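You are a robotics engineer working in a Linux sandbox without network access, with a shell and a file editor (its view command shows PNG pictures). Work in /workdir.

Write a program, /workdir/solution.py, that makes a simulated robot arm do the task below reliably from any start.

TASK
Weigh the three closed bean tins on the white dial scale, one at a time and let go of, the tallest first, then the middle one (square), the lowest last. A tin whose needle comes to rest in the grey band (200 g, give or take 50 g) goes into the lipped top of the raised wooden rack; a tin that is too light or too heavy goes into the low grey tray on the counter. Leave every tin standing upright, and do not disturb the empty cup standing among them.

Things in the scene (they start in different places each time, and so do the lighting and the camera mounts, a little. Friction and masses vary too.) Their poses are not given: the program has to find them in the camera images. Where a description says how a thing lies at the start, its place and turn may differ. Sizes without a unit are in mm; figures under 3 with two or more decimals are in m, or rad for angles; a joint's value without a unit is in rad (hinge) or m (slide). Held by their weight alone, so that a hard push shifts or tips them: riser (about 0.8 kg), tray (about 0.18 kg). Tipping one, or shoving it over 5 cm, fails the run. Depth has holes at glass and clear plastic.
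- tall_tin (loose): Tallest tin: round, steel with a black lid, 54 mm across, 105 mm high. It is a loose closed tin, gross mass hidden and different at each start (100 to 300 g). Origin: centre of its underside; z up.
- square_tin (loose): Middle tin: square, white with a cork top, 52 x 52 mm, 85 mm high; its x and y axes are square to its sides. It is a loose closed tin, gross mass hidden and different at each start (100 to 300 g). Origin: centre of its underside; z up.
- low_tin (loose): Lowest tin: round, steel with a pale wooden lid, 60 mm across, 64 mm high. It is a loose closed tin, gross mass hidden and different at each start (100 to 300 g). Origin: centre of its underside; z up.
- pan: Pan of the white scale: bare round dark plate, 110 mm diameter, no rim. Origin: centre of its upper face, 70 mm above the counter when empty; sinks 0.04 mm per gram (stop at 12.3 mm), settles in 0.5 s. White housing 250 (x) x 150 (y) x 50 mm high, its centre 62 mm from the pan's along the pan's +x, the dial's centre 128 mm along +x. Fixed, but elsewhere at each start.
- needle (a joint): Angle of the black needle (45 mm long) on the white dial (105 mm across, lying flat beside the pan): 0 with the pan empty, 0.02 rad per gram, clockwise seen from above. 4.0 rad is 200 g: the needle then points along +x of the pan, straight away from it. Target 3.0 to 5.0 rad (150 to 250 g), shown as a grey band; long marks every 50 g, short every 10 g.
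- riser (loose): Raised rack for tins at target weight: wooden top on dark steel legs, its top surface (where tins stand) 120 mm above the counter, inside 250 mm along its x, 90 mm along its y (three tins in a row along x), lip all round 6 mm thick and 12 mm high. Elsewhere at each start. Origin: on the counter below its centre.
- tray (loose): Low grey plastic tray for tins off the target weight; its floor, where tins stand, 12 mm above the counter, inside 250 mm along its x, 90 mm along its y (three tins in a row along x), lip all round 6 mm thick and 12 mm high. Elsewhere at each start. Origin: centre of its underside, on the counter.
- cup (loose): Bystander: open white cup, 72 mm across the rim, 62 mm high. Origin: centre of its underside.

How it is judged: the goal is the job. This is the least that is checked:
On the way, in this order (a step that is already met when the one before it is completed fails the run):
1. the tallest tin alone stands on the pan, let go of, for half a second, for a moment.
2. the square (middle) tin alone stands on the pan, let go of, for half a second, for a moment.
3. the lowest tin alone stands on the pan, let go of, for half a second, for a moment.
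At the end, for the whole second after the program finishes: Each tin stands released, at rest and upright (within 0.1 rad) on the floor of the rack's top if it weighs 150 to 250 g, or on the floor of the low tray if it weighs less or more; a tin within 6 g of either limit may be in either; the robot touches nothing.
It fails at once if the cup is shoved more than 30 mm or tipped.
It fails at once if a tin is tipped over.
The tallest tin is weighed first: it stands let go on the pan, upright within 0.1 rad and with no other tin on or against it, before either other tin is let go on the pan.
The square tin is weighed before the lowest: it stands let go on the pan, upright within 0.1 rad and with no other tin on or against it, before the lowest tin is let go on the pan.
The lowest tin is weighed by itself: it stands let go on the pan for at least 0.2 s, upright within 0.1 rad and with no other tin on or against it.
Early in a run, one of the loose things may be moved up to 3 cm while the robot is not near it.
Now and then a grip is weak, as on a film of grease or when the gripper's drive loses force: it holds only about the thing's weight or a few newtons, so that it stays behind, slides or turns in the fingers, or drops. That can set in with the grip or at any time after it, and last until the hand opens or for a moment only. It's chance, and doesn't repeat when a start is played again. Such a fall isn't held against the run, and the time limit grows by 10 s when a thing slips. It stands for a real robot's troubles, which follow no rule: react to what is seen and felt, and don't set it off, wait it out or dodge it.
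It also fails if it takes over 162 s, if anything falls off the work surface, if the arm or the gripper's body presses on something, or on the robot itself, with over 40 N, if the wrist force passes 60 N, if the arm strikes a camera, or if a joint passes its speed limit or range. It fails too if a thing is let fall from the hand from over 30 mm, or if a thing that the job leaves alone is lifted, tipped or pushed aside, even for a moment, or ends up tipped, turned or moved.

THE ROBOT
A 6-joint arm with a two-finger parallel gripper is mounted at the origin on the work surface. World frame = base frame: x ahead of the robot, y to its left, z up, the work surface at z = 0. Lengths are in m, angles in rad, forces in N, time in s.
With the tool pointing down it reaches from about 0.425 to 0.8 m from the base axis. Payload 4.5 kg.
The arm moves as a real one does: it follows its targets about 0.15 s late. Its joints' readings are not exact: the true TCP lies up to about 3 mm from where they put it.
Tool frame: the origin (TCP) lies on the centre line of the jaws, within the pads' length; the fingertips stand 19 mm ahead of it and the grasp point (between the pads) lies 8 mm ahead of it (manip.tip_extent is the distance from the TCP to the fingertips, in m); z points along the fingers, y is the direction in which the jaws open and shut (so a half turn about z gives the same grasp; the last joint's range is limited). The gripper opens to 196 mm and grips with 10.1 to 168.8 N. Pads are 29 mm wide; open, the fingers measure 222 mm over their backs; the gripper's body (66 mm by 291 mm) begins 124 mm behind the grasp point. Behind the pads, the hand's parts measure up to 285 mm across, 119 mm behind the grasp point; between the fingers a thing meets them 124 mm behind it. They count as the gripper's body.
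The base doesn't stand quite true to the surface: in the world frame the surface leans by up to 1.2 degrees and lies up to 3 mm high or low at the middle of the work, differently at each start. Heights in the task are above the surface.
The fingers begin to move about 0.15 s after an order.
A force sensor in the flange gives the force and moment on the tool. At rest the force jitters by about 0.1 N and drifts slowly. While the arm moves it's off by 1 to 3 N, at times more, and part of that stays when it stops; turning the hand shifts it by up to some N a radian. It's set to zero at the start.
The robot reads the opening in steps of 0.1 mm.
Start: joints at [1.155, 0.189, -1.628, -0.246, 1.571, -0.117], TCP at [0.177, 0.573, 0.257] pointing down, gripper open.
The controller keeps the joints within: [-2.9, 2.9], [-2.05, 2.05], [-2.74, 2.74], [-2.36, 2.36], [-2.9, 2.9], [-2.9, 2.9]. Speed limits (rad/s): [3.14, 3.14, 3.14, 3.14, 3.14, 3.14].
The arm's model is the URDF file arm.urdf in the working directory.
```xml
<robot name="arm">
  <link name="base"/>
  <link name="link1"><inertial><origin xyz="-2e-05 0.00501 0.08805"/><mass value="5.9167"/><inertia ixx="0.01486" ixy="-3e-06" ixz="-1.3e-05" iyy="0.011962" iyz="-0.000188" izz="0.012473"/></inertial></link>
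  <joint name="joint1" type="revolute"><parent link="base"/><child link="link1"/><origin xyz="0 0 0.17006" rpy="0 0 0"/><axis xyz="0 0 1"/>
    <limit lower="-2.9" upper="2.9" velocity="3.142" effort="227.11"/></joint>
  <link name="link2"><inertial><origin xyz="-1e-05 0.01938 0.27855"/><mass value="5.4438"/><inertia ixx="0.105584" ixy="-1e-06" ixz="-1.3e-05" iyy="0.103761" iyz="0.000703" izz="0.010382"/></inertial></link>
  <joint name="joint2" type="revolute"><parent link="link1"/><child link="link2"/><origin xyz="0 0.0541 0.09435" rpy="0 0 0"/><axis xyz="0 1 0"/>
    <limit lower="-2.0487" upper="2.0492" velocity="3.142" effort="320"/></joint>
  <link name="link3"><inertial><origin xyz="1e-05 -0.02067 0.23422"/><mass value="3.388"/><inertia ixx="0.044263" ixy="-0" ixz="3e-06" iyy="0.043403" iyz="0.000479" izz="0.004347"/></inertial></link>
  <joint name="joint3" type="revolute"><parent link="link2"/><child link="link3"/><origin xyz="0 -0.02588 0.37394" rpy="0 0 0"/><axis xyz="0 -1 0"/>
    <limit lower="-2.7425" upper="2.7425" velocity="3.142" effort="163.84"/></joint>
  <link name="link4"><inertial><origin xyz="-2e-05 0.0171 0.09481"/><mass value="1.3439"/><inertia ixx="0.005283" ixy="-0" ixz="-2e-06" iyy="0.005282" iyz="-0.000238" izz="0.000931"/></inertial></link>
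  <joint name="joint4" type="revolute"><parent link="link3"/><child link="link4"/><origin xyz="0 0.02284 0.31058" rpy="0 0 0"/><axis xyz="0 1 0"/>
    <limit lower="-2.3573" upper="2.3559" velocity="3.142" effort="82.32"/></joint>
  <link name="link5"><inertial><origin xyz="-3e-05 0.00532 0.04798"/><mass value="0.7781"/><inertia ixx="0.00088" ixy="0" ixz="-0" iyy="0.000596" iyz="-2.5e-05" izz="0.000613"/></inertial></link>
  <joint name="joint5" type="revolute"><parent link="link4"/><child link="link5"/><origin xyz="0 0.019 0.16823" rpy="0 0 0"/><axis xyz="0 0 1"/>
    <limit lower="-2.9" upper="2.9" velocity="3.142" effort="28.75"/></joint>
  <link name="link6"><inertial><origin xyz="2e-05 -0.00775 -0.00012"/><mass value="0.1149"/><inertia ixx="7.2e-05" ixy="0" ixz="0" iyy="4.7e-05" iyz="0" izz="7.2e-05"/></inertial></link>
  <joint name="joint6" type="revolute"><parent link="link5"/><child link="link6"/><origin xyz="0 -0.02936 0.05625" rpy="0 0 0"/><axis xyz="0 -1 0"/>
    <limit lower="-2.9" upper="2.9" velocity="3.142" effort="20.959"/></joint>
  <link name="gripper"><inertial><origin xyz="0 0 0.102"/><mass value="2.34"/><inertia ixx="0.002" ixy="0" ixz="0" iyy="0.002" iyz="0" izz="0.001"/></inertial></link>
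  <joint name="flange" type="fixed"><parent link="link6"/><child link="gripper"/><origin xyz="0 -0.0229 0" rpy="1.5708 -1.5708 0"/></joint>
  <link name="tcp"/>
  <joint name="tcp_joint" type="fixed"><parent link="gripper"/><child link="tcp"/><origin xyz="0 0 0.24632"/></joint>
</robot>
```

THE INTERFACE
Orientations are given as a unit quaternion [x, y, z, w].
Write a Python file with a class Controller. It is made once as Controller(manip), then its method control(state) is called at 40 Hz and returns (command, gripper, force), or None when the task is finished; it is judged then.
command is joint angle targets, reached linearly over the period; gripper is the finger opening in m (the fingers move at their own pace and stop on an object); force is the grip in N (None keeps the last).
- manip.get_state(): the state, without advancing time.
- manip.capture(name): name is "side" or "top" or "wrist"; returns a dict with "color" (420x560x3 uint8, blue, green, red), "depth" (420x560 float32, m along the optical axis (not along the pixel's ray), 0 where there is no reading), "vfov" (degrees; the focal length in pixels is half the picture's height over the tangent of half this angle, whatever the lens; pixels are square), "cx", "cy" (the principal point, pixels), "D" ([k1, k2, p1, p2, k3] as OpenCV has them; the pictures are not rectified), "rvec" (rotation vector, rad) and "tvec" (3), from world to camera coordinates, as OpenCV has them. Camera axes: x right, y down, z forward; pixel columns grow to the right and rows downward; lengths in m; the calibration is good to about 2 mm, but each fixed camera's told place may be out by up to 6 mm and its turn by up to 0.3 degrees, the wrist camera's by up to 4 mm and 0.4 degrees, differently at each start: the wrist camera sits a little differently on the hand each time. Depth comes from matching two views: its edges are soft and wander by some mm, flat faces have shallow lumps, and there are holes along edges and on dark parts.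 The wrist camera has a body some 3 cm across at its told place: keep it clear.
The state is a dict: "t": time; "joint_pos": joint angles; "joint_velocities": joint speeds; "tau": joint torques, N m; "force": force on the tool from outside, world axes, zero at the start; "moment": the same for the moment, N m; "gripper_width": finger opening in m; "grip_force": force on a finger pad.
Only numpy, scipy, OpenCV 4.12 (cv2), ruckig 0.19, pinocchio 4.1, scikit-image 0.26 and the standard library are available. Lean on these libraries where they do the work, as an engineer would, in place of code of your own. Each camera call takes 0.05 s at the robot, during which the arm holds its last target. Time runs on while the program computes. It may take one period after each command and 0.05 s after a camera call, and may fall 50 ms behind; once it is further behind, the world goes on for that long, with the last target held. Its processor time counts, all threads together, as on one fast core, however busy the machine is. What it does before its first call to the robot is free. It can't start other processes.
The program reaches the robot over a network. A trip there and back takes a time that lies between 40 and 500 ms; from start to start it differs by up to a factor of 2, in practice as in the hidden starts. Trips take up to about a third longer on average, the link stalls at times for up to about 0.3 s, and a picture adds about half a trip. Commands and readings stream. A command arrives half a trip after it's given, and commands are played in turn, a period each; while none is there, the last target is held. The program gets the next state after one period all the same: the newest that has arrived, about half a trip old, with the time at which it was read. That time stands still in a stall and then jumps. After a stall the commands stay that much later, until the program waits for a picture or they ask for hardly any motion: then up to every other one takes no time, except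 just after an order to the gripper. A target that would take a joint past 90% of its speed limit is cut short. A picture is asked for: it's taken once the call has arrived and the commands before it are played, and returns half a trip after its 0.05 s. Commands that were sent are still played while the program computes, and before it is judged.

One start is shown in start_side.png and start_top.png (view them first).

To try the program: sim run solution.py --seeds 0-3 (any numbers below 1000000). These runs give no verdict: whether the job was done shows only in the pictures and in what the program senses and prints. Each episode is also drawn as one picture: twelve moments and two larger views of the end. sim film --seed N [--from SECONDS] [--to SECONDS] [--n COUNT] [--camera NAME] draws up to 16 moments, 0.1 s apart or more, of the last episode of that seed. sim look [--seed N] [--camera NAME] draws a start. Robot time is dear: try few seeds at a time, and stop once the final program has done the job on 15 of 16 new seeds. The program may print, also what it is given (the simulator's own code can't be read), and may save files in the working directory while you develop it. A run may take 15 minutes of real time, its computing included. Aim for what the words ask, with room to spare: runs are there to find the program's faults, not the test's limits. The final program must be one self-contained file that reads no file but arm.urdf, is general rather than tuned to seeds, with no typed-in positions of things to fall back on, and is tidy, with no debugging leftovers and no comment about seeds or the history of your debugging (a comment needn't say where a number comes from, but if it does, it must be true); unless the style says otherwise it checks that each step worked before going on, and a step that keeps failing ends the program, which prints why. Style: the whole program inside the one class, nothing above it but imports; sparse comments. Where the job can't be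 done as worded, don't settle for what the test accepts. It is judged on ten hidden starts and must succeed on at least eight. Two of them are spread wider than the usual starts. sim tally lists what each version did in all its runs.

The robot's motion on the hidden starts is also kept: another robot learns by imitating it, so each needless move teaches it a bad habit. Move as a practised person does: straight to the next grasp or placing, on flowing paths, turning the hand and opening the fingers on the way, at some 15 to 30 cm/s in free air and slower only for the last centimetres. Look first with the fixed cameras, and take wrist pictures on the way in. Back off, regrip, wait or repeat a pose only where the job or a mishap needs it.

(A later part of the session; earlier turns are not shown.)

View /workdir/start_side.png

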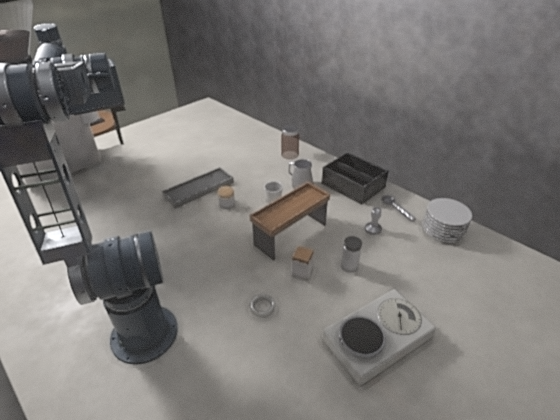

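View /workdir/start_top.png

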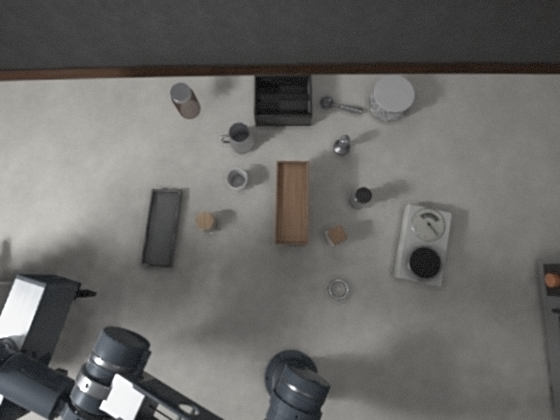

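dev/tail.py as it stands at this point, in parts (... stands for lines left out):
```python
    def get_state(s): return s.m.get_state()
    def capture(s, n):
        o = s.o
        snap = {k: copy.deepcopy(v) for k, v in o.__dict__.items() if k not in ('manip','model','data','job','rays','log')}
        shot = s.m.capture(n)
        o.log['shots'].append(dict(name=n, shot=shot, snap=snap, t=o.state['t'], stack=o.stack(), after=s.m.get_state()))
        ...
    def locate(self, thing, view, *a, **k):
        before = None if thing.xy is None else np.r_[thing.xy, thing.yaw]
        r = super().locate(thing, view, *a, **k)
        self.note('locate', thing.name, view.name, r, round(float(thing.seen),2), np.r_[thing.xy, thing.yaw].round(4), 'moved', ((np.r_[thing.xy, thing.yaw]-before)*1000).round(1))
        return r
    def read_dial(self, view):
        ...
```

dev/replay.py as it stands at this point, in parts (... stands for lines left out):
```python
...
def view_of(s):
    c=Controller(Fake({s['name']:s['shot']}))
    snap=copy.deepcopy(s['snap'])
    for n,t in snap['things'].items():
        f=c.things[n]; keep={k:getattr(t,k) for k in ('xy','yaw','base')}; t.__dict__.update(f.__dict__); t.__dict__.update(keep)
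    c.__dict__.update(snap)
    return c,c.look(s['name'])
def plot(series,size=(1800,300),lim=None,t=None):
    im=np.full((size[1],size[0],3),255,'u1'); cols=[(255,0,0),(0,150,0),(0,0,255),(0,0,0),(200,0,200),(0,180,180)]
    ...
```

```bash
cd /workdir; cat > solution.py <<'E'
from collections import deque
from types import SimpleNamespace

import cv2
import numpy as np
import pinocchio as pin
import ruckig
from scipy.optimize import least_squares
from scipy.spatial import cKDTree
from scipy.spatial.transform import Rotation


class Controller:
    """Weighs the tins in turn and sorts them into the rack or the tray.

    Everything is planned in a frame levelled to the counter. A hand pose is (x, y, z, yaw, lean):
    the point midway between the fingertips, the heading of the hand's camera side, and how far
    the hand leans to that side. The job is a generator that yields one command per period.
    """

    class Failed(Exception):
        """The job cannot go on."""

    class Mishap(Exception):
        """The tin has to be found and gripped anew."""

    DT = 0.025
    SPEED, RISE_SPEED, NEAR_SPEED, TOUCH_SPEED = 0.26, 0.18, 0.15, 0.012
    TURN_SPEED, LEAN_SPEED = 1.3, 0.8
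    GRIP = 30.0
    MARGIN = 0.035
    LIP = 0.012
    SINK_PER_GRAM = 4e-5
    TRIES = 5
    UP = np.array([0.0, 0.0, 1.0, 0.0, 0.0])
    TINS = ("tall", "square", "low")
    # length, width, height of the top, depth of the coloured part below the top, round, colour
    SHAPES = {
        "tall": (0.054, 0.054, 0.105, 0.008, True, "dark"),
        "square": (0.052, 0.052, 0.085, 0.008, False, "wood"),
        "low": (0.060, 0.060, 0.064, 0.008, True, "wood"),
        "pan": (0.104, 0.104, 0.070, 0.0, True, "dark"),
        "scale": (0.250, 0.150, 0.050, 0.0, False, None),
        "rack": (0.262, 0.102, 0.132, 0.022, False, "wood"),
        "tray": (0.262, 0.102, 0.024, 0.024, False, None),
    }
    # how far below and above its top a depth reading still counts as part of a thing
    BANDS = {"rack": (0.021, 0.010), "tray": (0.022, 0.008), "scale": (0.020, 0.030)}

    def __init__(self, manip):
        cv2.setNumThreads(1)
        self.manip = manip
        self.model = pin.buildModelFromUrdf("arm.urdf")
        self.data = self.model.createData()
        self.tcp = self.model.getFrameId("tcp")
        self.things = {
            name: SimpleNamespace(name=name, length=s[0], width=s[1], height=s[2], skirt=s[3], round=s[4],
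                                  colour=s[5], xy=None, yaw=0.0, base=0.0, lying=False)
            for name, s in self.SHAPES.items()}
        self.tins = [self.things[name] for name in self.TINS]
        self.pan, self.rack, self.tray = (self.things[name] for name in ("pan", "rack", "tray"))
        self.level, self.origin = np.eye(3), np.zeros(3)
        self.rays = {}
        self.clutter = np.empty((0, 3))
        self.forces = deque(maxlen=16)
        self.held = None
        self.job = self.run()

    def control(self, state):
        self.state = state
        self.forces.append(state["force"][2])
        try:
            return next(self.job, None)
        except self.Failed as why:
            print(f"stopped: {why}")
            return None

    # ---- the job

    def run(self):
        self.survey()
        for tin in self.tins:
            yield from self.sort(tin)
        yield from self.shift(self.hover(self.pose) - self.pose)
        yield from self.wait(0.2)
        print("all three tins weighed and sorted")

    def sort(self, tin):
        grams = None
        for _ in range(self.TRIES):
            try:
                yield from self.pick(tin)
                # A tin that was picked up lying may need the pan's height to be stood up on.
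                if grams is None or abs(self.held.lean) > 0.9:
                    yield from self.put(tin, self.pan)
                    grams = yield from self.weigh(tin)
                    yield from self.regrip(tin)
                home = self.rack if 150 <= grams <= 250 else self.tray
                yield from self.put(tin, home)
                self.confirm(tin, self.look("wrist"))
                print(f"{tin.name} tin: {grams:.0f} g, in the {home.name}")
                return
            except self.Mishap as why:
                print(f"{tin.name} tin: {why}")
                yield from self.recover(tin)
        raise self.Failed(f"the {tin.name} tin was not sorted in {self.TRIES} tries")

    def pick(self, tin):
        grasp, opening = self.plan_grasp(tin)
        for _ in range(3):
            yield from self.travel(self.hover(grasp, opening, tin), opening)
            view = self.look("wrist")
            if not self.locate(tin, view, 0.045):
                raise self.Mishap("not where it was expected")
            self.update_surroundings(view, tin)
            grasp, opening = self.plan_grasp(tin, keep=True)
            if np.abs(grasp[3:] - self.pose[3:]).max() < 0.3:
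                break
        else:
            raise self.Failed(f"no steady choice of grasp for the {tin.name} tin")
        self.opening = opening
        if (yield from self.follow(self.descent(grasp), lambda: self.pushed(8.0))):
            raise self.Mishap("the fingers met something on the way in")
        yield from self.close(tin)
        yield from self.slide_out(tin)

    def put(self, tin, onto):
        for _ in range(3):
            yield from self.travel(self.hover(self.plan_place(tin, onto)))
            self.locate(onto, self.look("wrist"), 0.045)
            if (yield from self.set_down(self.plan_place(tin, onto, keep=True), onto)):
                break
        else:
            raise self.Failed(f"something is in the way on the {onto.name}")
        tin.xy, tin.yaw = self.held_frame(self.pose)[1][:2], self.pose[3]
        tin.base, tin.lying = self.floor(onto), False
        yield from self.release(tin)

    def weigh(self, tin):
        if abs(self.pose[4]) > 0.12:
            yield from self.shift(self.grasp_pose(tin, self.pose[3], 0.0) - self.pose)
            yield from self.wait(0.15)
        else:
            yield from self.wait(0.9)
        last = np.nan
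        for _ in range(10):
            view = self.look("wrist")
            grams = self.read_dial(view)
            if abs(grams - last) < 1.2:
                tin.base -= self.SINK_PER_GRAM * min(grams, 300)
                self.confirm(tin, view)
                return grams
            last = grams
            yield from self.wait(0.1)
        raise self.Failed("the needle could not be read at rest")

    def regrip(self, tin):
        turn = 0.0 if tin.round else self.wrap(tin.yaw - self.pose[3], np.pi / 2)
        change = self.grasp_pose(tin, self.pose[3] + turn, self.pose[4]) - self.pose
        if abs(turn) > 0.2 or np.linalg.norm(change[:2]) > 0.008 or abs(change[2]) > 0.012:
            yield from self.shift(change)
        yield from self.close(tin)

    def confirm(self, tin, view):
        if not self.locate(tin, view, 0.015):
            raise self.Mishap("does not stand where it was put")

    def recover(self, tin):
        self.held = None
        self.opening = max(self.state["gripper_width"], tin.width + 0.024)
        yield from self.wait(0.5)
        view = self.look("wrist")
        if (not tin.lying and self.locate(tin, view, 0.03, least=0.3)) or self.find(tin, view):
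            return
        for camera, pose in (("wrist", np.r_[self.pose[:2], 0.28, self.pose[3], 0]), ("top", self.start)):
            yield from self.travel(pose)
            yield from self.wait(0.2)
            if self.find(tin, self.look(camera)):
                return
        raise self.Failed(f"the {tin.name} tin cannot be found")

    # ---- the hand

    def close(self, tin):
        self.opening = 0.0
        widths = [self.state["gripper_width"]]
        for _ in range(60):
            yield from self.wait(self.DT)
            widths.append(self.state["gripper_width"])
            if widths[-1] < tin.width - 0.002:
                raise self.Mishap("the fingers did not close squarely on it")
            if abs(widths[-1] - widths[-2]) < 3e-4 and self.state["grip_force"] > 0.5 * self.GRIP:
                break
        else:
            raise self.Mishap("the grip did not take hold")
        foot, lean = np.r_[tin.xy, tin.base], self.pose[4]
        if tin.lying:
            foot += np.r_[-tin.height / 2 * self.heading(tin.yaw), tin.width / 2]
            lean -= np.pi / 2 * np.sign(np.cos(self.pose[3] - tin.yaw))
        foot = (foot - self.pose[:3]) @ self.rotation(self.pose) * [1, 0, 1]
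        self.held = SimpleNamespace(tin=tin, foot=foot, lean=lean, width=widths[-1])

    def release(self, tin):
        square_on = tin.round or self.state["gripper_width"] < tin.width + 0.004
        self.opening = (tin.width if square_on else np.hypot(tin.width, tin.length)) + 0.024
        self.held = None
        for _ in range(80):
            yield from self.wait(self.DT)
            if self.state["gripper_width"] > self.opening - 0.008:
                return
        raise self.Failed("the fingers do not open")

    def pushed(self, newtons):
        return self.forces[-1] - np.median(self.forces) > newtons

    def set_down(self, goal, onto):
        """Lowers the tin onto its place; False if it met something higher up."""
        if onto is self.pan:
            # The pan gives by 4 to 12 mm under a tin, so no search for contact is needed.
            path = self.descent(goal - 0.007 * self.UP)
        else:
            path = self.descent(goal + 0.004 * self.UP)
            creep = np.outer(np.arange(0, -0.014, -self.TOUCH_SPEED * self.DT), self.UP)
            path = self.overlay([(0, path), (len(path) - 6, creep)])

        def landed():
            near = onto is not self.pan and self.measured_pose()[2] < goal[2] + 0.005
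            return self.pushed(3.0 if near else 8.0)

        yield from self.follow(path, landed)
        return self.pose[2] < goal[2] + 0.007

    def slide_out(self, tin):
        """Draws a tin sideways from under the rack's edge, if it cannot rise where it stands."""
        rack = self.outline(self.rack)
        rack = rack[rack[:, 2] > 0.1]
        if tin.lying or tin.base > 0.1 or self.clearance(self.pose + 0.05 * self.UP, rack) > 0.006:
            return
        rack = rack[np.linalg.norm(rack[:, :2] - tin.xy, axis=1) < 0.15]
        points = self.obstacles(tin, tin.xy, 0.2)
        points = points[(points[:, 2] > tin.base + 0.01) & (points[:, 2] < 0.1)]

        def cost(shift):
            above = min(self.clearance(self.pose + shift + z * self.UP, rack) for z in (0.0, 0.04, 0.08))
            beside = min(self.clearance(self.pose + shift * share, points) for share in (0.5, 1.0))
            return 10 * max(0.014 - above, 0) + 15 * max(0.008 - beside, 0)

        shifts = [np.r_[length * self.heading(self.rack.yaw + turn), 0.001, 0, 0]
                  for length in np.arange(0.01, 0.09, 0.008) for turn in np.arange(12) * np.pi / 6]
        shift = self.cheapest([(np.linalg.norm(s), s) for s in shifts], cost)
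        yield from self.follow(self.pose + self.ramp(shift, self.NEAR_SPEED)[:-3])

    # ---- planning

    @staticmethod
    def wrap(angle, period=2 * np.pi):
        return (angle + period / 2) % period - period / 2

    @staticmethod
    def heading(yaw):
        return np.array([np.cos(yaw), np.sin(yaw)])

    @staticmethod
    def cheapest(options, extra_cost):
        best, best_cost = None, np.inf
        for cost, option in sorted(options, key=lambda o: o[0]):
            if cost >= best_cost:
                break
            cost += extra_cost(option)
            if cost < best_cost:
                best, best_cost = option, cost
        return best

    @staticmethod
    def crowding(room):
        return 4 * (max(0.016 - room, 0) / 0.016) ** 2 if room > 0 else np.inf

    def floor(self, onto):
        return onto.height if onto is self.pan else onto.height - self.LIP

    def grasp_pose(self, tin, yaw, lean, cover=0.55):
        if tin.lying:
            point, depth = np.r_[tin.xy + 0.1 * tin.height * self.heading(tin.yaw), tin.width / 2 + 0.002], 0.012
        else:
            point, depth = np.r_[tin.xy, (1 - cover) * tin.height + 0.018], 0.018
        pose = np.r_[point, yaw, lean] + tin.base * self.UP
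        pose[:3] += depth * self.rotation(pose)[:, 2]
        return pose

    def grasp_choices(self, tin, liked):
        """Cost, yaw, lean and breadth between the fingers of each way to take the tin."""
        if tin.lying:
            return [(abs(lean - 0.8), tin.yaw + half * np.pi, lean * (-1) ** half, tin.width)
                    for half in range(-3, 4) for lean in (0.8, 0.6, 0.4, 0.2)]
        choices = []
        for yaw in (liked if tin.round else tin.yaw) + np.arange(-36, 37) * np.pi / 12:
            skew = 0.0 if tin.round else abs(self.wrap(yaw - tin.yaw, np.pi / 2))
            choices += [(lean + (skew > 0.01) + skew, yaw, lean, tin.width * (np.cos(skew) + np.sin(skew)))
                        for lean in (0.0, 0.25, 0.5, 0.7, 0.85)]
        return choices

    def plan_grasp(self, tin, keep=False):
        """Hand pose and opening with the best room round the fingers; keep favours the present turn."""
        points = self.obstacles(tin, tin.xy, 0.3)
        points = points[points[:, 2] > tin.base + (0.02 if tin.base > 0.005 else 0)]
        outward = np.arctan2(tin.xy[1], tin.xy[0])
        liked = self.pose[3] if keep else np.clip((self.pose[3] + self.pan.yaw) / 2, outward - 1, outward + 1)
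        options = []
        for cost, yaw, lean, breadth in self.grasp_choices(tin, liked):
            if abs(yaw - outward) < 2.6:
                cost += 1.2 * (abs(yaw - liked) + abs(lean - self.pose[4])) if keep else 0.4 * abs(yaw - liked)
                options += [(cost + self.crowding(gap + 0.002) + 2 * (0.55 - cover), (yaw, lean, cover, breadth + 2 * gap))
                            for gap in (0.016, 0.011, 0.007) for cover in (0.55, 0.4)]

        def extra_cost(option):
            pose = self.grasp_pose(tin, *option[:3])
            crowded = self.crowding(self.clearance(pose, points, option[3]))
            return crowded if np.isinf(crowded) or self.reachable(pose, points) else np.inf

        best = self.cheapest(options, extra_cost)
        if best is None:
            raise self.Failed(f"there is no room for the fingers round the {tin.name} tin")
        return self.grasp_pose(tin, *best[:3]), best[3]

    def plan_place(self, tin, onto, keep=False):
        """Hand pose that stands the held tin on the pan, or on a free third of the rack or tray."""
        floor = self.floor(onto)
        there = [other.xy for other in self.tins if other is not tin and abs(other.base - floor) < 0.005]
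        offsets = (0.0,) if onto is self.pan else (-0.078, 0.0, 0.078)
        points = self.obstacles(tin, onto.xy, 0.5)
        points = points[points[:, 2] > floor + self.LIP + 0.008]
        options = []
        for offset in offsets:
            spot = onto.xy + offset * self.heading(onto.yaw)
            if any(np.linalg.norm(spot - xy) < 0.055 for xy in there):
                continue
            for turn in np.linspace(-1.5, 1.5, 13):
                pose = np.r_[spot, floor, onto.yaw + turn, self.held.lean]
                pose[:3] -= self.rotation(pose) @ self.held.foot
                distance, swing = np.linalg.norm((pose - self.pose)[:2]), abs(pose[3] - self.pose[3])
                if keep:
                    cost = 20 * distance + 1.2 * swing
                elif onto is self.pan:
                    cost = 0.3 * swing + 0.4 * max(abs(turn) - 0.6, 0)
                else:
                    cost = 0.5 * distance + 0.3 * swing + 0.5 * abs(turn) + offset + 0.2 * (offset == 0)
                options.append((cost, pose))

        def extra_cost(pose):
            poses = (pose, pose * [1, 1, 1, 1, 0]) if onto is self.pan else (pose,)
            room = min(self.clearance(p, points, self.held.width + 0.024, load=False) for p in poses)
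            return self.crowding(room - 0.004) if self.reachable(pose, points) else np.inf

        best = self.cheapest(options, extra_cost)
        if best is None:
            raise self.Failed(f"there is no room to put the {tin.name} tin on the {onto.name}")
        return best

    def way_out(self, pose):
        return self.UP if self.held else np.r_[-self.rotation(pose)[:, 2], 0, 0]

    def hover(self, pose, opening=None, target=None):
        """The pose backed off until it is just short of the target tin and well clear of the rest."""
        points = self.obstacles(self.held.tin if self.held else target, pose[:2], 0.35)
        own = self.outline(target) if target else points[:0]
        for back in np.arange(0.03, 0.25, 0.005):
            above = pose + back * self.way_out(pose)
            if self.clearance(above, own, opening) > 0.016 and self.clearance(above, points, opening) > 0.03:
                break
        return above

    def held_frame(self, pose):
        upright = self.rotation([0, 0, 0, pose[3], pose[4] - self.held.lean])
        return upright, pose[:3] + self.rotation(pose) @ self.held.foot

    def clearance(self, pose, points, opening=None, load=True):
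        """Least distance from the points to the hand and its tin, each drawn out backwards."""
        if not len(points):
            return np.inf
        if opening is None:
            opening = self.held.width if self.held else self.opening
        x, y, z = self.rotation(pose).T @ (points - pose[:3]).T
        side = np.abs(y)
        fingers = np.maximum(np.maximum(np.abs(x) - 0.0145, side - opening / 2 - 0.013), z)
        body = np.maximum(np.maximum(np.abs(x) - 0.036, side - 0.15), z + 0.126)
        camera = np.maximum(np.maximum(np.abs(x - 0.05) - 0.055, side - 0.06), z + 0.22)
        room = min(fingers.min(), body.min(), camera.min())
        if self.held and load:
            turn, foot = self.held_frame(pose)
            x, y, z = turn.T @ (points - foot).T
            wide = np.hypot(x, y) if self.held.tin.round else np.maximum(np.abs(x), np.abs(y))
            room = min(room, np.maximum(wide - self.held.width / 2, z).min())
        return room

    def obstacles(self, but, centre, radius):
        points = np.vstack([self.clutter] + [self.outline(t) for t in self.tins + [self.rack] if t is not but])
        return points[np.linalg.norm(points[:, :2] - centre, axis=1) < radius]

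    @staticmethod
    def extent(thing):
        """Half length, half width, height and roundness of the thing as it rests."""
        if thing.lying:
            return thing.height / 2, thing.width / 2, thing.width, False
        return thing.length / 2, thing.width / 2, thing.height, thing.round

    def outline(self, thing):
        a, b, height, is_round = self.extent(thing)
        x, y = (g.ravel() for g in np.meshgrid(np.linspace(-a, a, int(a / 0.004)), np.linspace(-b, b, int(b / 0.004))))
        rim = np.maximum(np.abs(x) / a, np.abs(y) / b)
        if is_round:
            x, y = np.array([x, y]) * rim * a / np.maximum(np.hypot(x, y), 1e-9)
        layers = [(height, rim < 2)]
        for z in np.arange(height - 0.012, 0.01, -0.012):
            legs = thing is self.rack and z < 0.105
            layers.append((z, (np.abs(x) > a - 0.014) | (np.abs(y) < 0.006) if legs else rim > 0.99))
        points = np.vstack([np.c_[x[keep], y[keep], np.full(keep.sum(), z)] for z, keep in layers])
        return Rotation.from_euler("z", thing.yaw).apply(points) + np.r_[thing.xy, thing.base]

    # ---- motion

    def ramp(self, change, speed):
        """Jerk-limited offsets from zero to change, one per period."""
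        size = max(np.linalg.norm(change[:3]) / speed, abs(change[3]) / self.TURN_SPEED, abs(change[4]) / self.LEAN_SPEED)
        if size < 1e-4:
            return change[None]
        given, course = ruckig.InputParameter(1), ruckig.Trajectory(1)
        given.target_position, given.max_velocity, given.max_acceleration, given.max_jerk = [size], [1], [3.5], [20]
        ruckig.Ruckig(1).calculate(given, course)
        times = np.linspace(0, course.duration, int(course.duration / self.DT) + 2)[1:]
        return np.outer([course.at_time(t)[0][0] / size for t in times], change)

    @staticmethod
    def overlay(parts):
        """Sum of moves that start at different periods."""
        ticks = np.arange(max(start + len(part) for start, part in parts))
        return sum(part[np.clip(ticks - start, 0, len(part) - 1)] * (ticks >= start)[:, None] for start, part in parts)

    def travel(self, goal, opening=None):
        """Up, across and down as one arc: as low, and as rounded, as the things on the way allow."""
        start = self.pose
        flat = (goal - start) * (1 - self.UP)
        points = self.obstacles(self.held and self.held.tin, start[:2] + flat[:2] / 2, np.linalg.norm(flat[:2]) / 2 + 0.25)
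        points = points[points[:, 2] > min(start[2], goal[2]) - 0.12]

        def free(poses):
            for pose in poses:
                away = min(np.linalg.norm((pose - end) * [1, 1, 0, 0.06, 0.06]) for end in (start, goal))
                if away > 0.003 and self.clearance(pose, points) < min(self.MARGIN, 0.8 * away):
                    return False
            return True

        across = self.ramp(flat, self.SPEED)
        for top in max(start[2], goal[2]) + np.arange(0, 0.25, 0.015):
            if free(start + (top - start[2]) * self.UP + across[::4]):
                break
        rise, fall = (self.ramp(z * self.UP, self.RISE_SPEED) for z in (top - start[2], goal[2] - top))
        lift_off = min(len(rise), 10 if self.held else 0)
        for lead in range(lift_off, len(rise) + 3, 3):
            if free(start + self.overlay([(0, rise), (lead, across)])[:len(rise):2]):
                break
        for tail in range(0, len(fall) + 3, 3):
            drop = max(lead + len(across) + tail - len(fall), len(rise) // 2)
            path = start + self.overlay([(0, rise), (lead, across), (drop, fall)])
            if free(path[drop::2]):
                break
        # The next move takes over just before this one has come to rest.
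        path = path[:max(len(path) - 3, 1)]
        yield from self.follow(path[:len(rise)])
        self.opening = opening or self.opening
        yield from self.follow(path[len(rise):])

    def descent(self, goal):
        """The last stretch to the goal; any sideways correction is done within its first centimetre."""
        way = self.way_out(goal)
        along = way * (way @ (goal - self.pose))
        aside, down = self.ramp(goal - self.pose - along, self.NEAR_SPEED), self.ramp(along, self.NEAR_SPEED)
        aligned = np.sum(np.linalg.norm((aside[-1] - aside) * [1, 1, 1, 0.06, 0.06], axis=1) > 0.002)
        entered = np.sum(np.linalg.norm(down, axis=1) < 0.012)
        path = self.overlay([(0, aside), (max(aligned - entered, 0), down)])
        return self.pose + path[min(2, len(path) - 1):]

    def shift(self, change):
        yield from self.follow(self.pose + self.ramp(change, self.NEAR_SPEED))

    def wait(self, seconds):
        yield from self.follow([self.pose] * round(seconds / self.DT))

    def follow(self, path, stop=None):
        """Plays a path; returns True if stop() cut it short."""
        for pose in path:
            lost = self.held and self.state["gripper_width"] < self.held.tin.width - 0.008
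            if lost or (stop and stop()):
                self.pose = self.pose + max(self.measured_pose()[2] - self.pose[2], 0) * self.UP
                if lost:
                    raise self.Mishap("slipped out of the fingers")
                return True
            self.pose = pose
            self.q = self.solve(pose, self.q, 2)[0]
            self.q_gap *= 0.95
            yield self.q + self.q_gap, self.opening, self.GRIP
        return False

    # ---- kinematics

    @staticmethod
    def rotation(pose):
        cy, sy, cl, sl = np.cos(pose[3]), np.sin(pose[3]), np.cos(pose[4]), np.sin(pose[4])
        return np.array([[cy * cl, sy, -cy * sl], [sy * cl, -cy, -sy * sl], [-sl, 0, -cl]])

    def forward(self, q):
        pin.framesForwardKinematics(self.model, self.data, q)
        frame = self.data.oMf[self.tcp]
        return frame.rotation.copy(), frame.translation + self.manip.tip_extent * frame.rotation[:, 2]

    def measured_pose(self):
        turn, tip = self.forward(np.asarray(self.state["joint_pos"]))
        turn = self.level.T @ turn
        return np.r_[(tip - self.origin) @ self.level, np.arctan2(turn[1, 0], turn[0, 0]), -np.arcsin(turn[2, 0])]

    def solve(self, pose, q, rounds):
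        turn, tip = self.level @ self.rotation(pose), self.level @ pose[:3] + self.origin
        target = tip - self.manip.tip_extent * turn[:, 2]
        for _ in range(rounds):
            jacobian = pin.computeFrameJacobian(self.model, self.data, q, self.tcp, pin.LOCAL_WORLD_ALIGNED)
            frame = pin.updateFramePlacement(self.model, self.data, self.tcp)
            error = np.r_[target - frame.translation, pin.log3(turn @ frame.rotation.T)]
            step = np.linalg.solve(jacobian.T @ jacobian + 1e-6 * np.eye(6), jacobian.T @ error)
            q = q + step / max(1.0, np.abs(step).max() / 0.4)
        return q, np.linalg.norm(error)

    def reachable(self, pose, points):
        """True if the arm gets there within its joint ranges, with its wrist clear of the points."""
        outward = np.arctan2(pose[1], pose[0])
        q, error = self.solve(pose, np.r_[outward, self.q_start[1:5], outward - pose[3]], 10)
        if error > 1e-3 or q[2] > -0.4 or (np.abs(q) > self.model.upperPositionLimit - 0.06).any():
            return False
        wrist = np.array([(self.data.oMi[joint].translation - self.origin) @ self.level for joint in (4, 5, 6)])
        return wrist[:, 2].min() > 0.17 and (np.linalg.norm(points[:, None] - wrist, axis=2) > 0.085).all()

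    # ---- pictures

    def survey(self):
        self.q = self.q_start = np.array(self.state["joint_pos"])
        self.opening = self.state["gripper_width"]
        self.calibrate_wrist()
        view = self.look("top")
        self.level, self.origin = view.level, view.origin
        self.pose = self.start = self.measured_pose()
        self.q = self.solve(self.pose, self.q, 5)[0]
        self.q_gap = self.q_start - self.q
        scale = self.things["scale"]
        for thing in [self.rack, self.tray, scale] + self.tins:
            if not self.search(thing, view):
                raise self.Failed(f"'{thing.name}' is not seen by the top camera")
        self.pan.xy = scale.xy
        if not self.locate(self.pan, view, 0.08):
            raise self.Failed("the pan is not seen by the top camera")
        self.pan.yaw = self.wrap(scale.yaw + np.pi * (self.heading(scale.yaw) @ (scale.xy - self.pan.xy) < 0))
        self.update_clutter(view, self.tins + [self.rack])

    def capture(self, name):
        shot = self.manip.capture(name)
        rows, cols = shot["depth"].shape
        focal = rows / 2 / np.tan(np.radians(shot["vfov"]) / 2)
        lens, bend = np.array([[focal, 0, shot["cx"]], [0, focal, shot["cy"]], [0, 0, 1]]), np.array(shot["D"], float)
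        if name not in self.rays:
            pixels = np.mgrid[:cols, :rows].T.reshape(-1, 1, 2).astype(np.float32)
            flat = cv2.undistortPoints(pixels, lens, bend).reshape(rows, cols, 2)
            self.rays[name] = np.dstack([flat, np.ones((rows, cols), np.float32)])
        turn = cv2.Rodrigues(np.array(shot["rvec"], float))[0].T
        return SimpleNamespace(name=name, colour=shot["color"], depth=shot["depth"], lens=lens, bend=bend, turn=turn,
                               eye=-turn @ np.ravel(shot["tvec"]), local=self.rays[name] * shot["depth"][..., None])

    @staticmethod
    def transform(points, turn, shift):
        return cv2.transform(points, np.c_[turn, shift])

    def calibrate_wrist(self):
        """Finds where the camera really sits from the gripper's front face and the pads."""
        view = self.capture("wrist")
        turn, tip = self.forward(self.q)
        self.mount = turn.T @ view.turn, (view.eye - tip) @ turn
        x, y, z = self.transform(view.local, *self.mount)[view.depth > 0].T
        face = (np.abs(z + 0.17) < 0.018) & (np.abs(y) < 0.05)
        pads = (np.abs(z + 0.04) < 0.022) & (np.abs(x) < 0.007) & (np.abs(np.abs(y) - self.opening / 2) < 0.008)
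        middle = (np.median(y[pads & (y > 0)]) + np.median(y[pads & (y < 0)])) / 2
        self.camera_shift = np.nan_to_num([0.033 - np.median(x[face]), -middle, 0])

    def look(self, name):
        """A picture with its points in the counter's frame, levelled by the counter it shows."""
        view = self.capture(name)
        view.hand = np.zeros(view.depth.shape, bool)
        if name == "wrist":
            view.eye = view.eye + view.turn @ self.mount[0].T @ self.camera_shift
            view.in_hand = self.transform(view.local, self.mount[0], self.mount[1] + self.camera_shift)
            if self.held:
                self.measure_hold(view)
            view.hand = self.hand_mask(view)
        turn, eye = self.level.T @ view.turn, (view.eye - self.origin) @ self.level
        plane, view.white = self.fit_counter(view, turn, eye)
        under = self.pose[:2] if name == "wrist" else np.zeros(2)
        rise = plane @ np.r_[under, 1]
        view.level = Rotation.align_vectors([np.r_[-plane[:2], 1]], [[0, 0, 1]])[0].as_matrix()
        view.origin = np.r_[under, rise]
        view.turn, view.eye = view.level.T @ turn, (eye - view.origin) @ view.level + np.r_[under, 0]
        if name == "wrist":
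            # Heights count from the counter under the hand, as the hand's own camera sees it.
            self.origin = self.origin + rise * self.level[:, 2]
            self.pose = self.pose - rise * self.UP
        view.points = self.transform(view.local, view.turn, view.eye)
        nearest = cv2.erode(np.where(view.depth > 0, view.depth, np.float32(9)), np.ones((3, 3), np.uint8))
        view.solid = (view.depth > 0) & (view.depth - nearest < 0.003 + 0.007 * view.depth) & ~view.hand
        return view

    def fit_counter(self, view, turn, eye):
        """The counter's plane z = ax + by + c, and its colour."""
        close = view.name == "wrist"
        points = self.transform(view.local[::5, ::5], turn, eye)
        bare = (view.depth[::5, ::5] > 0) & (np.abs(points[..., 2]) < 0.03) & (np.linalg.norm(points, axis=2) < 0.95)
        if bare.sum() < 100:
            raise self.Failed(f"the {view.name} camera does not see the counter")
        z, terms = points[bare][:, 2], np.c_[points[bare][:, :2], np.ones(bare.sum())]
        plane = np.array([0, 0, np.percentile(z, 30 if close else 50)])
        for band in (0.006, 0.004, 0.003) if close else (0.015, 0.007, 0.005, 0.004):
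            keep = np.abs(terms @ plane - z) < band
            plane = np.linalg.lstsq(terms[keep], z[keep], rcond=None)[0]
        return plane, np.median(view.colour[::5, ::5][bare][keep], axis=0).astype(np.float32)

    def hand_mask(self, view):
        x, y, z = cv2.split(view.in_hand)
        side = np.abs(y) - self.state["gripper_width"] / 2
        mask = (z < -0.11) | ((z < 0.003) & (np.abs(x) < 0.02) & (side > -0.004) & (side < 0.018))
        if self.held:
            between = (side < 0.004) & (z < 0.12)
            mask[between] |= self.hold_distance(np.c_[x[between], z[between]], self.hold_fit()) < 0.008
        mask = cv2.morphologyEx((mask & (view.depth > 0)).astype(np.uint8), cv2.MORPH_OPEN, np.ones((3, 3), np.uint8))
        return cv2.dilate(mask, np.ones((9, 9), np.uint8)) > 0

    @staticmethod
    def rectify(view, images, centre, z, cells, step):
        """Resamples images onto a level square at height z: columns along x, rows along y."""
        corner = np.r_[centre - cells * step, z]
        to_camera = view.turn.T @ np.c_[[step, 0, 0], [0, step, 0], corner - view.eye]
        maps = cv2.initUndistortRectifyMap(view.lens, view.bend, np.linalg.inv(to_camera), np.eye(3),
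                                           (2 * cells + 1,) * 2, cv2.CV_32FC1)
        return [cv2.remap(image, *maps, cv2.INTER_LINEAR if image.ndim == 3 else cv2.INTER_NEAREST) for image in images]

    # ---- finding things

    def evidence(self, thing, view, centre, cells, step):
        """+1 where the thing's top seems to be, -1 where it cannot be, 0 where the view is blocked."""
        top = thing.base + thing.height
        layers = view.colour, view.points[..., 2], view.solid.view(np.uint8), (~view.hand).view(np.uint8)
        colour, z, solid, visible = self.rectify(view, layers, centre, top, cells, step)
        blue, green, red = cv2.split(cv2.GaussianBlur(colour.astype(np.float32), (3, 3), 0) / view.white)
        below, over = self.BANDS.get(thing.name, (0.009, 0.009))
        level, above = (solid > 0) & (z > top - below) & (z < top + over), (solid > 0) & (z > top + over)
        if thing.colour == "wood":
            match = ((red - blue) / (red + blue + 0.1) - 0.075) / 0.05
        elif thing.colour == "dark":
            tone = np.where(level, cv2.GaussianBlur(green, (0, 0), 0.003 / step), np.float32(0.55))
            match = (cv2.erode(tone, np.ones((2 * round(0.02 / step) + 1,) * 2, np.uint8)) + 0.2 - green) / 0.12
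        else:
            match = (z - 0.006) / 0.006
        # Depth edges wander, so close to them the colour decides.
        wander = max(round(0.006 / step), 1) if thing.colour else 0
        disc = cv2.getStructuringElement(cv2.MORPH_ELLIPSE, (2 * wander + 1,) * 2)
        beside, hidden = (cv2.dilate(mask.view(np.uint8), disc) > 0 for mask in (level, above))
        score = np.where(beside, np.clip(match, -1, 1), np.where(solid > 0, -1, np.clip(match, -1, 0.1)))
        score[(visible == 0) | (hidden & ~level)] = 0
        return score.astype(np.float32)

    def stencil(self, thing, view, centre, yaw, cells, step):
        """The thing's coloured silhouette as it appears on the level of its top."""
        a, b = thing.length / 2, thing.width / 2
        rim = a * self.heading(np.linspace(0, 2 * np.pi, 32)).T if thing.round else [[a, b], [-a, b], [-a, -b], [a, -b]]
        rim = rim @ np.array([self.heading(yaw), self.heading(yaw + np.pi / 2)])
        parallax = thing.skirt / (view.eye[2] - thing.base - thing.height + thing.skirt)
        rim = np.vstack([rim, rim + parallax * (view.eye[:2] - centre - rim)])
        fine = np.zeros((4 * (2 * cells + 1),) * 2, np.uint8)
        corners = np.round(((rim / step + cells) * 4 + 1.5) * 16).astype(np.int32)
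        cv2.fillConvexPoly(fine, cv2.convexHull(corners), 255, shift=4)
        stencil = cv2.resize(fine, None, fx=0.25, fy=0.25, interpolation=cv2.INTER_AREA).astype(np.float32)
        return stencil / stencil.sum()

    def match(self, thing, view, centre, reach, yaws, step, stay=0.0):
        """Best place and yaw within reach of centre, and the share of the top that is seen there."""
        span = round(reach / step)
        cells = int(((thing.length if thing.round else np.hypot(thing.length, thing.width)) / 2 + 0.008) / step)
        score = self.evidence(thing, view, centre, span + cells, step)
        offsets = (np.mgrid[:2 * span + 1, :2 * span + 1].T - span) * step
        pull = stay * np.linalg.norm(offsets, axis=2)
        best, best_fit = None, -np.inf
        for yaw in yaws:
            fit = cv2.matchTemplate(score, self.stencil(thing, view, centre, yaw, cells, step), cv2.TM_CCORR)
            fit = cv2.GaussianBlur(fit, (5, 5), 0)
            _, peak, _, (col, row) = cv2.minMaxLoc(fit - pull)
            peak -= stay * abs(yaw - thing.yaw) * (thing.length - thing.width) / 2
            if peak > best_fit:
                best, best_fit = (centre + offsets[row, col], yaw, fit[row, col]), peak
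        return best

    def search(self, thing, view):
        """Looks for a thing everywhere within the arm's reach."""
        period = np.pi / 2 if thing.length == thing.width else np.pi
        yaws = [0.0] if thing.round else np.arange(-period / 2, period / 2, 0.2)
        step = 0.004 if thing.name in self.TINS else 0.008
        thing.xy, thing.yaw, _ = self.match(thing, view, np.array([0.5, 0.0]), 0.66, yaws, step)
        return self.locate(thing, view, 0.015)

    def locate(self, thing, view, reach, least=0.1):
        """Updates the thing's place from a picture; False, and no change, if too little of it is seen."""
        if thing.lying:
            return self.find(thing, view)
        small = thing.length < 0.2
        turns = [0.0] if thing.round else np.linspace(-0.75, 0.75, 19) if small else np.linspace(-0.12, 0.12, 13)
        xy, yaw, thing.seen = self.match(thing, view, thing.xy, reach, thing.yaw + np.array(turns),
                                         0.001 if small else 0.002, stay=0.3)
        if thing.seen < (least if small else least / 2):
            return False
        thing.xy, thing.yaw = xy, yaw
        if thing.name in self.TINS and view.name == "wrist":
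            # Seen at a slant, a tin's side places it better than its lid.
            points = view.points[::2, ::2][view.solid[::2, ::2]]
            points = points[(self.beyond(thing, points) < 0.012) & (points[:, 2] > thing.base + 0.02)]
            depth = thing.base + thing.height - points[:, 2]
            if np.sum(depth > 0.005) > 120:
                self.fit_surface(thing, points[depth > -0.003])
        return True

    def beyond(self, thing, points):
        """How far the points lie outside the thing's footprint."""
        a, b, _, is_round = self.extent(thing)
        x, y = np.abs([self.heading(thing.yaw), self.heading(thing.yaw + np.pi / 2)] @ (points[:, :2] - thing.xy).T)
        return np.hypot(x, y) - a if is_round else np.maximum(x - a, y - b)

    def fit_surface(self, tin, points):
        """Moves the tin so that its surface passes through the points; returns the misfit."""
        def distance(fit):
            x, y = [self.heading(fit[2]), self.heading(fit[2] + np.pi / 2)] @ (points[:, :2] - fit[:2]).T
            z = points[:, 2] - fit[3]
            along, u, v = (x, y, z - tin.width / 2) if tin.lying else (z - tin.height / 2, x, y)
            across = np.hypot(u, v) if tin.round else np.maximum(np.abs(u), np.abs(v))
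            return np.maximum(across - tin.width / 2, np.abs(along) - tin.height / 2)

        guess = np.r_[tin.xy, tin.yaw, tin.base]
        result = least_squares(lambda fit: np.r_[distance(fit), (fit - guess) * [0.1, 0.1, 0.003, 0.1]], guess,
                               loss="soft_l1", f_scale=0.001, x_scale=[1, 1, 30, 1], max_nfev=15)
        tin.xy, tin.yaw = result.x[:2], result.x[2]
        if tin.lying:
            tin.base = result.x[3]
        return np.abs(distance(result.x)).mean()

    def find(self, tin, view):
        """Finds a dropped tin, standing or lying, as the largest thing that was not there before."""
        def cell(points):
            return tuple(np.clip(np.floor(points[:, :2] / 0.006).astype(int) + 170, 0, 339).T)

        known, ground = self.obstacles(tin, np.zeros(2), 1.0), np.zeros((340, 340), np.float32)
        np.maximum.at(ground, cell(known), known[:, 2])
        points, colours = view.points[view.solid], view.colour[view.solid] / view.white
        fresh = (points[:, 2] > cv2.dilate(ground, np.ones((5, 5), np.uint8))[cell(points)] + 0.02) & self.in_reach(points)
        points, colours = points[fresh], colours[fresh]
        marks = np.zeros(ground.shape, np.uint8)
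        marks[cell(points)] = 1
        _, labels, stats, _ = cv2.connectedComponentsWithStats(marks)
        areas = np.where(stats[:, :4][:, 2:].max(axis=1) < 25, stats[:, cv2.CC_STAT_AREA], 0)
        if areas.max() < 30:
            return False
        chosen = labels[cell(points)] == areas.argmax()
        points, colours = points[chosen], colours[chosen]
        top, under = np.percentile(points[:, 2], 90), np.median(cv2.dilate(ground, None)[cell(points)])
        centre = np.array(cv2.minAreaRect(points[:, :2].astype(np.float32))[0])
        tin.xy, tin.base, tin.lying = centre, top - tin.height, False
        if abs(tin.base - under) < 0.02 and self.locate(tin, view, 0.02, least=0.35):
            return True
        tin.lying, fits = True, []
        for yaw in np.arange(6) * np.pi / 6:
            tin.xy, tin.yaw, tin.base = centre, yaw, top - tin.width
            fits.append((self.fit_surface(tin, points[::len(points) // 400 + 1]), tin.xy, tin.yaw, tin.base))
        misfit, tin.xy, tin.yaw, tin.base = min(fits, key=lambda fit: fit[0])
        along = (points[:, :2] - tin.xy) @ self.heading(tin.yaw)
        blue, green, red = colours.T
        lid = -green if tin.colour == "dark" else (red - blue) / (red + blue + 0.1)
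        low, high = np.percentile(along, [8, 92])
        tin.yaw = self.wrap(tin.yaw + np.pi * (lid[along <= low].mean() > lid[along >= high].mean()))
        return misfit < 0.004

    @staticmethod
    def in_reach(points):
        return (np.abs(np.hypot(points[:, 0], points[:, 1]) - 0.62) < 0.38) & (points[:, 2] < 0.235)

    def update_surroundings(self, view, tin):
        for thing in self.tins + [self.rack]:
            if thing is not tin and self.beyond(thing, tin.xy[None])[0] < 0.12:
                self.locate(thing, view, 0.04, least=0.2)
        self.update_clutter(view, [tin])

    def update_clutter(self, view, without):
        """Keeps points of what must not be touched: adds what is seen and drops what is seen through."""
        old = self.clutter
        if len(old):
            local = (old - view.eye) @ view.turn
            pixels = cv2.projectPoints(local, np.zeros(3), np.zeros(3), view.lens, view.bend)[0][:, 0]
            gone = ((pixels > 0) & (pixels < view.depth.shape[::-1]) & (np.abs(local[:, :2]) < local[:, 2:])).all(axis=1)
            col, row = pixels[gone].astype(int).T
            nearest = cv2.erode(np.where(view.hand, 0, view.depth), np.ones((3, 3), np.uint8))
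            gone[gone] = nearest[row, col] > local[gone, 2] + 0.008
            old = old[~gone]
        stride = 2 if view.name == "wrist" else 1
        new = view.points[::stride, ::stride][view.solid[::stride, ::stride]]
        points = np.vstack([new[new[:, 2] > 0.012], old])
        points = points[self.in_reach(points)]
        for thing in without:
            points = points[(self.beyond(thing, points) > 0.01) | (points[:, 2] < thing.base + 0.004)]
        points = points[np.unique(np.floor(points / 0.006).astype(int) @ [1 << 24, 1 << 12, 1], return_index=True)[1]]
        self.clutter = points[cKDTree(points).query(points, [5])[0][:, 0] < 0.014]

    # ---- the tin in the hand, and the dial

    @staticmethod
    def tin_axis(lean):
        return -np.array([np.sin(lean), np.cos(lean)])

    def hold_fit(self):
        """The held tin in the hand's x-z plane: the middle of its lid, and the lean that stands it upright."""
        return np.r_[self.held.foot[[0, 2]] + self.held.tin.height * self.tin_axis(self.held.lean), self.held.lean]

    def hold_distance(self, points, fit):
        up, half = self.tin_axis(fit[2]), self.held.tin.height / 2
        along, across = (points - fit[:2]) @ up, (points - fit[:2]) @ [up[1], -up[0]]
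        return np.maximum(np.abs(across) - self.held.width / 2, np.abs(along + half) - half)

    def measure_hold(self, view):
        """Fits the tin's outline to the points between the fingers, in case it slid or turned."""
        x, y, z = view.in_hand[::2, ::2][view.depth[::2, ::2] > 0].T
        points = np.c_[x, z][(np.abs(y) < 0.008) & (z > -0.1) & (z < 0.025) & (np.abs(x) < 0.08)]
        if len(points) < 20:
            return
        held, lid = self.held, self.hold_fit()[:2]
        axis = self.tin_axis(held.lean)
        guesses = [np.r_[lid - slide * axis + 0.02 * (self.tin_axis(lean) - axis), lean]
                   for slide in np.arange(-0.012, 0.06, 0.006) for lean in held.lean + np.array([0, -0.3, 0.3, -0.6, 0.6])]
        guess = min(guesses, key=lambda fit: np.minimum(np.abs(self.hold_distance(points, fit)), 0.008).sum())
        fit = least_squares(lambda fit: self.hold_distance(points, fit), guess,
                            loss="cauchy", f_scale=0.001, x_scale=[1, 1, 30], max_nfev=20).x
        if abs(fit[2] - held.lean) > 0.06:
            held.lean = fit[2]
        held.foot[[0, 2]] = fit[:2] - held.tin.height * self.tin_axis(held.lean)

    def read_dial(self, view):
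        """Grams shown by the needle, or NaN if no needle is made out."""
        centre = self.pan.xy + 0.128 * self.heading(self.pan.yaw)
        grey = self.rectify(view, [view.colour], centre, 0.055, 70, 0.001)[0].mean(axis=2).astype(np.float32)
        ink = 1 - grey / np.maximum(cv2.morphologyEx(grey, cv2.MORPH_CLOSE, np.ones((15, 15), np.uint8)), 1)
        hub = np.array(cv2.minMaxLoc(cv2.GaussianBlur(ink, (0, 0), 3)[55:86, 55:86])[3]) + 55.0
        spokes = cv2.warpPolar(ink, (40, 720), tuple(hub), 40, cv2.INTER_LINEAR)[:, 12:].mean(axis=1)
        if spokes.max() < np.median(spokes) + 0.15:
            return np.nan
        away = centre + (hub - 70) * 0.001 - self.pan.xy
        clockwise = np.arctan2(away[1], away[0]) - spokes.argmax() * np.pi / 360
        return 200 + self.wrap(clockwise) / 0.02
E
python3 - <<'E'
t=open('/workdir/dev/tail.py').read()
t=t.replace("snap = {k: copy.deepcopy(v) for k, v in o.__dict__.items() if k not in ('manip','model','data','job','rays','log')}","snap = copy.deepcopy({k: v for k, v in o.__dict__.items() if k not in ('manip','model','data','job','rays','log')})")
t=t.replace("round(float(thing.seen),2)","round(float(getattr(thing,'seen',0)),2)")
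t=t.replace("    def read_dial(self","""    def find(self, tin, view):
        r = super().find(tin, view); self.note('find', tin.name, view.name, r, tin.lying, np.r_[tin.xy, tin.yaw, tin.base].round(4)); return r
    def read_dial(self""")
open('/workdir/dev/tail.py','w').write(t)
t=open('/workdir/dev/replay.py').read()
a=t.index("    for n,t in snap['things']"); b=t.index("    c.__dict__.update(snap)")
t=t[:a]+"    for n,t in snap['things'].items():\n        if not hasattr(t,'lying'): t.lying=False\n        t.colour=c.things[n].colour\n"+t[b:]
t=t.replace("    return c,c.look","    c.tins=[c.things[n] for n in c.TINS]; c.pan,c.rack,c.tray=(c.things[n] for n in ('pan','rack','tray'))\n    if c.held: c.held.tin=c.things[c.held.tin.name]\n    return c,c.look")
open('/workdir/dev/replay.py','w').write(t)
E
export OMP_NUM_THREADS=1 OPENBLAS_NUM_THREADS=1; python3 dev/off.py | cut -c1-150
cat > dev/dial.py <<'E'
from replay import *
for seed in sys.argv[1:]:
  S,T,E=log(int(seed)); out=[]
  for s in S[2:]:
    if s['name']!='wrist': continue
    c,v=view_of(s)
    if np.linalg.norm(c.pose[:2]-c.pan.xy)<.05:
        if c.held: c.locate(c.pan,v,.045)
        g=c.read_dial(v); out.append(('E%.1f'%((g+157)%(100*np.pi)-157)) if c.held else '%.1f'%g)
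  print(seed,*out)
E
python3 dev/dial.py 0 1 2 3 5
```

```text
0 1.04 5841 {'tall': np.float32(0.33), 'square': np.float32(0.66), 'low': np.float32(0.71), 'pan': np.float32(0.6), 'scale': np.float32(0.93), 'rack':
    tall [0.5124 0.1117 0.0534 1.376  0.85  ] 0.076 clear 0.015 0.144
    square [0.4248 0.1567 0.0388 1.3021 0.25  ] 0.084 clear 0.016 0.024
    low [ 0.661  -0.055   0.0288  0.5906  0.    ] 0.092 clear 0.014 0.016
1 1.14 6007 {'tall': np.float32(0.65), 'square': np.float32(0.69), 'low': np.float32(0.69), 'pan': np.float32(0.74), 'scale': np.float32(0.89), 'rack'
    tall [ 0.544  -0.09    0.0472  0.7306  0.    ] 0.086 clear 0.027 0.011
    square [0.534  0.125  0.0382 1.4687 0.    ] 0.084 clear 0.035 0.013
    low [0.692  0.168  0.0288 0.7306 0.    ] 0.092 clear 0.061 0.01
2 1.13 6630 {'tall': np.float32(0.56), 'square': np.float32(0.61), 'low': np.float32(0.8), 'pan': np.float32(0.84), 'scale': np.float32(0.86), 'rack':
    tall [ 0.531  -0.19    0.0472  0.6406  0.    ] 0.086 clear 0.03 0.015
    square [ 0.638  -0.146   0.0382  0.0146  0.    ] 0.084 clear 0.053 0.016
    low [0.402  0.155  0.0288 1.1642 0.    ] 0.092 clear 0.013 0.029
3 1.17 5982 {'tall': np.float32(0.83), 'square': np.float32(0.58), 'low': np.float32(0.71), 'pan': np.float32(0.59), 'scale': np.float32(0.92), 'rack'
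    tall [0.399  0.268  0.0472 0.6807 0.    ] 0.086 clear 0.018 0.013
    square [ 0.529  -0.17    0.0382  0.0146  0.    ] 0.084 clear 0.017 0.016
    low [0.636  0.151  0.0288 0.6807 0.    ] 0.092 clear 0.03 0.014
4 1.2 6216 {'tall': np.float32(0.87), 'square': np.float32(0.63), 'low': np.float32(0.73), 'pan': np.float32(0.76), 'scale': np.float32(0.87), 'rack':
    tall [0.554  0.196  0.0472 0.5706 0.    ] 0.086 clear 0.024 0.013
    square [ 0.396  -0.27    0.0382  0.0979  0.    ] 0.084 clear 0.068 0.015
    low [0.66   0.101  0.0288 0.5706 0.    ] 0.092 clear 0.023 0.015
5 1.18 6130 {'tall': np.float32(0.73), 'square': np.float32(0.79), 'low': np.float32(0.61), 'pan': np.float32(0.78), 'scale': np.float32(0.88), 'rack'
    tall [0.694  0.149  0.0472 0.6806 0.    ] 0.086 clear 0.051 0.015
    square [ 0.664  -0.212   0.0382  0.1813  0.    ] 0.084 clear 0.017 0.015
    low [0.511  0.177  0.0288 0.6806 0.    ] 0.092 clear 0.048 0.015
6 1.17 6263 {'tall': np.float32(0.76), 'square': np.float32(0.45), 'low': np.float32(0.57), 'pan': np.float32(0.89), 'scale': np.float32(0.91), 'rack'
    tall [ 0.542  -0.26    0.0472  0.5527  0.    ] 0.086 clear 0.03 0.014
    square [0.435  0.105  0.0382 1.1021 0.    ] 0.084 clear 0.026 0.015
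    low [ 0.583  -0.185   0.0288  0.6106  0.    ] 0.092 clear 0.023 0.014
7 0.79 5397 {'tall': np.float32(0.73), 'square': np.float32(0.62), 'low': np.float32(0.86), 'pan': np.float32(0.59), 'scale': np.float32(0.94), 'rack'
    tall [ 0.588  -0.219   0.0472  0.3817  0.    ] 0.086 clear 0.028 0.008
    square [0.539  0.259  0.0382 0.3313 0.    ] 0.084 clear 0.02 0.007
    low [ 0.503  -0.201   0.0288  0.6198  0.    ] 0.092 clear 0.023 0.006
8 0.76 6806 {'tall': np.float32(0.6), 'square': np.float32(0.6), 'low': np.float32(0.68), 'pan': np.float32(0.66), 'scale': np.float32(0.88), 'rack': 
    tall [0.635  0.222  0.0472 0.5106 0.    ] 0.086 clear 0.041 0.007
    square [0.427  0.077  0.0382 0.1813 0.    ] 0.084 clear 0.043 0.006
    low [ 0.384  -0.235   0.0288  0.9744  0.    ] 0.092 clear 0.02 0.01
9 0.73 6003 {'tall': np.float32(0.71), 'square': np.float32(0.73), 'low': np.float32(0.73), 'pan': np.float32(0.61), 'scale': np.float32(0.93), 'rack'
    tall [ 0.691  -0.13    0.0472  0.5906  0.    ] 0.086 clear 0.02 0.009
    square [ 0.544  -0.131   0.0382  0.2479  0.    ] 0.084 clear 0.032 0.008
    low [0.492  0.106  0.0288 1.376  0.    ] 0.092 clear 0.014 0.016
10 0.71 6980 {'tall': np.float32(0.9), 'square': np.float32(0.64), 'low': np.float32(0.68), 'pan': np.float32(0.66), 'scale': np.float32(0.94), 'rack'
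    tall [0.532  0.268  0.0472 1.1842 0.    ] 0.086 clear 0.015 0.016
    square [ 0.598  -0.179   0.0382  1.2687  0.    ] 0.084 clear 0.015 0.01
    low [0.633  0.174  0.0288 0.6606 0.    ] 0.092 clear 0.027 0.007
11 0.82 5995 {'tall': np.float32(0.63), 'square': np.float32(0.59), 'low': np.float32(0.82), 'pan': np.float32(0.76), 'scale': np.float32(0.9), 'rack'
    tall [ 0.377  -0.219   0.0472  0.4606  0.    ] 0.086 clear 0.026 0.006
    square [ 0.535  -0.298   0.0382  0.3313  0.    ] 0.084 clear 0.034 0.006
    low [0.521  0.051  0.0288 0.4606 0.    ] 0.082 clear 0.014 0.011
0 E0.6 178.5 178.5
1 E-0.6 260.9 263.9 265.2 265.7 E-2.1 197.7 199.0 200.4 E-2.0 197.9 199.2 199.6
2 E0.4 234.7 236.5 236.9 E0.5 166.3 166.7 166.7 E-0.4 201.6 202.4
3 E0.3 176.7 180.6 183.6 184.9 E-0.5 232.6 240.5 246.1 247.4
5 E-0.2 254.3 256.5 E-1.0 200.6 198.5 E-1.2 201.3 201.3
```

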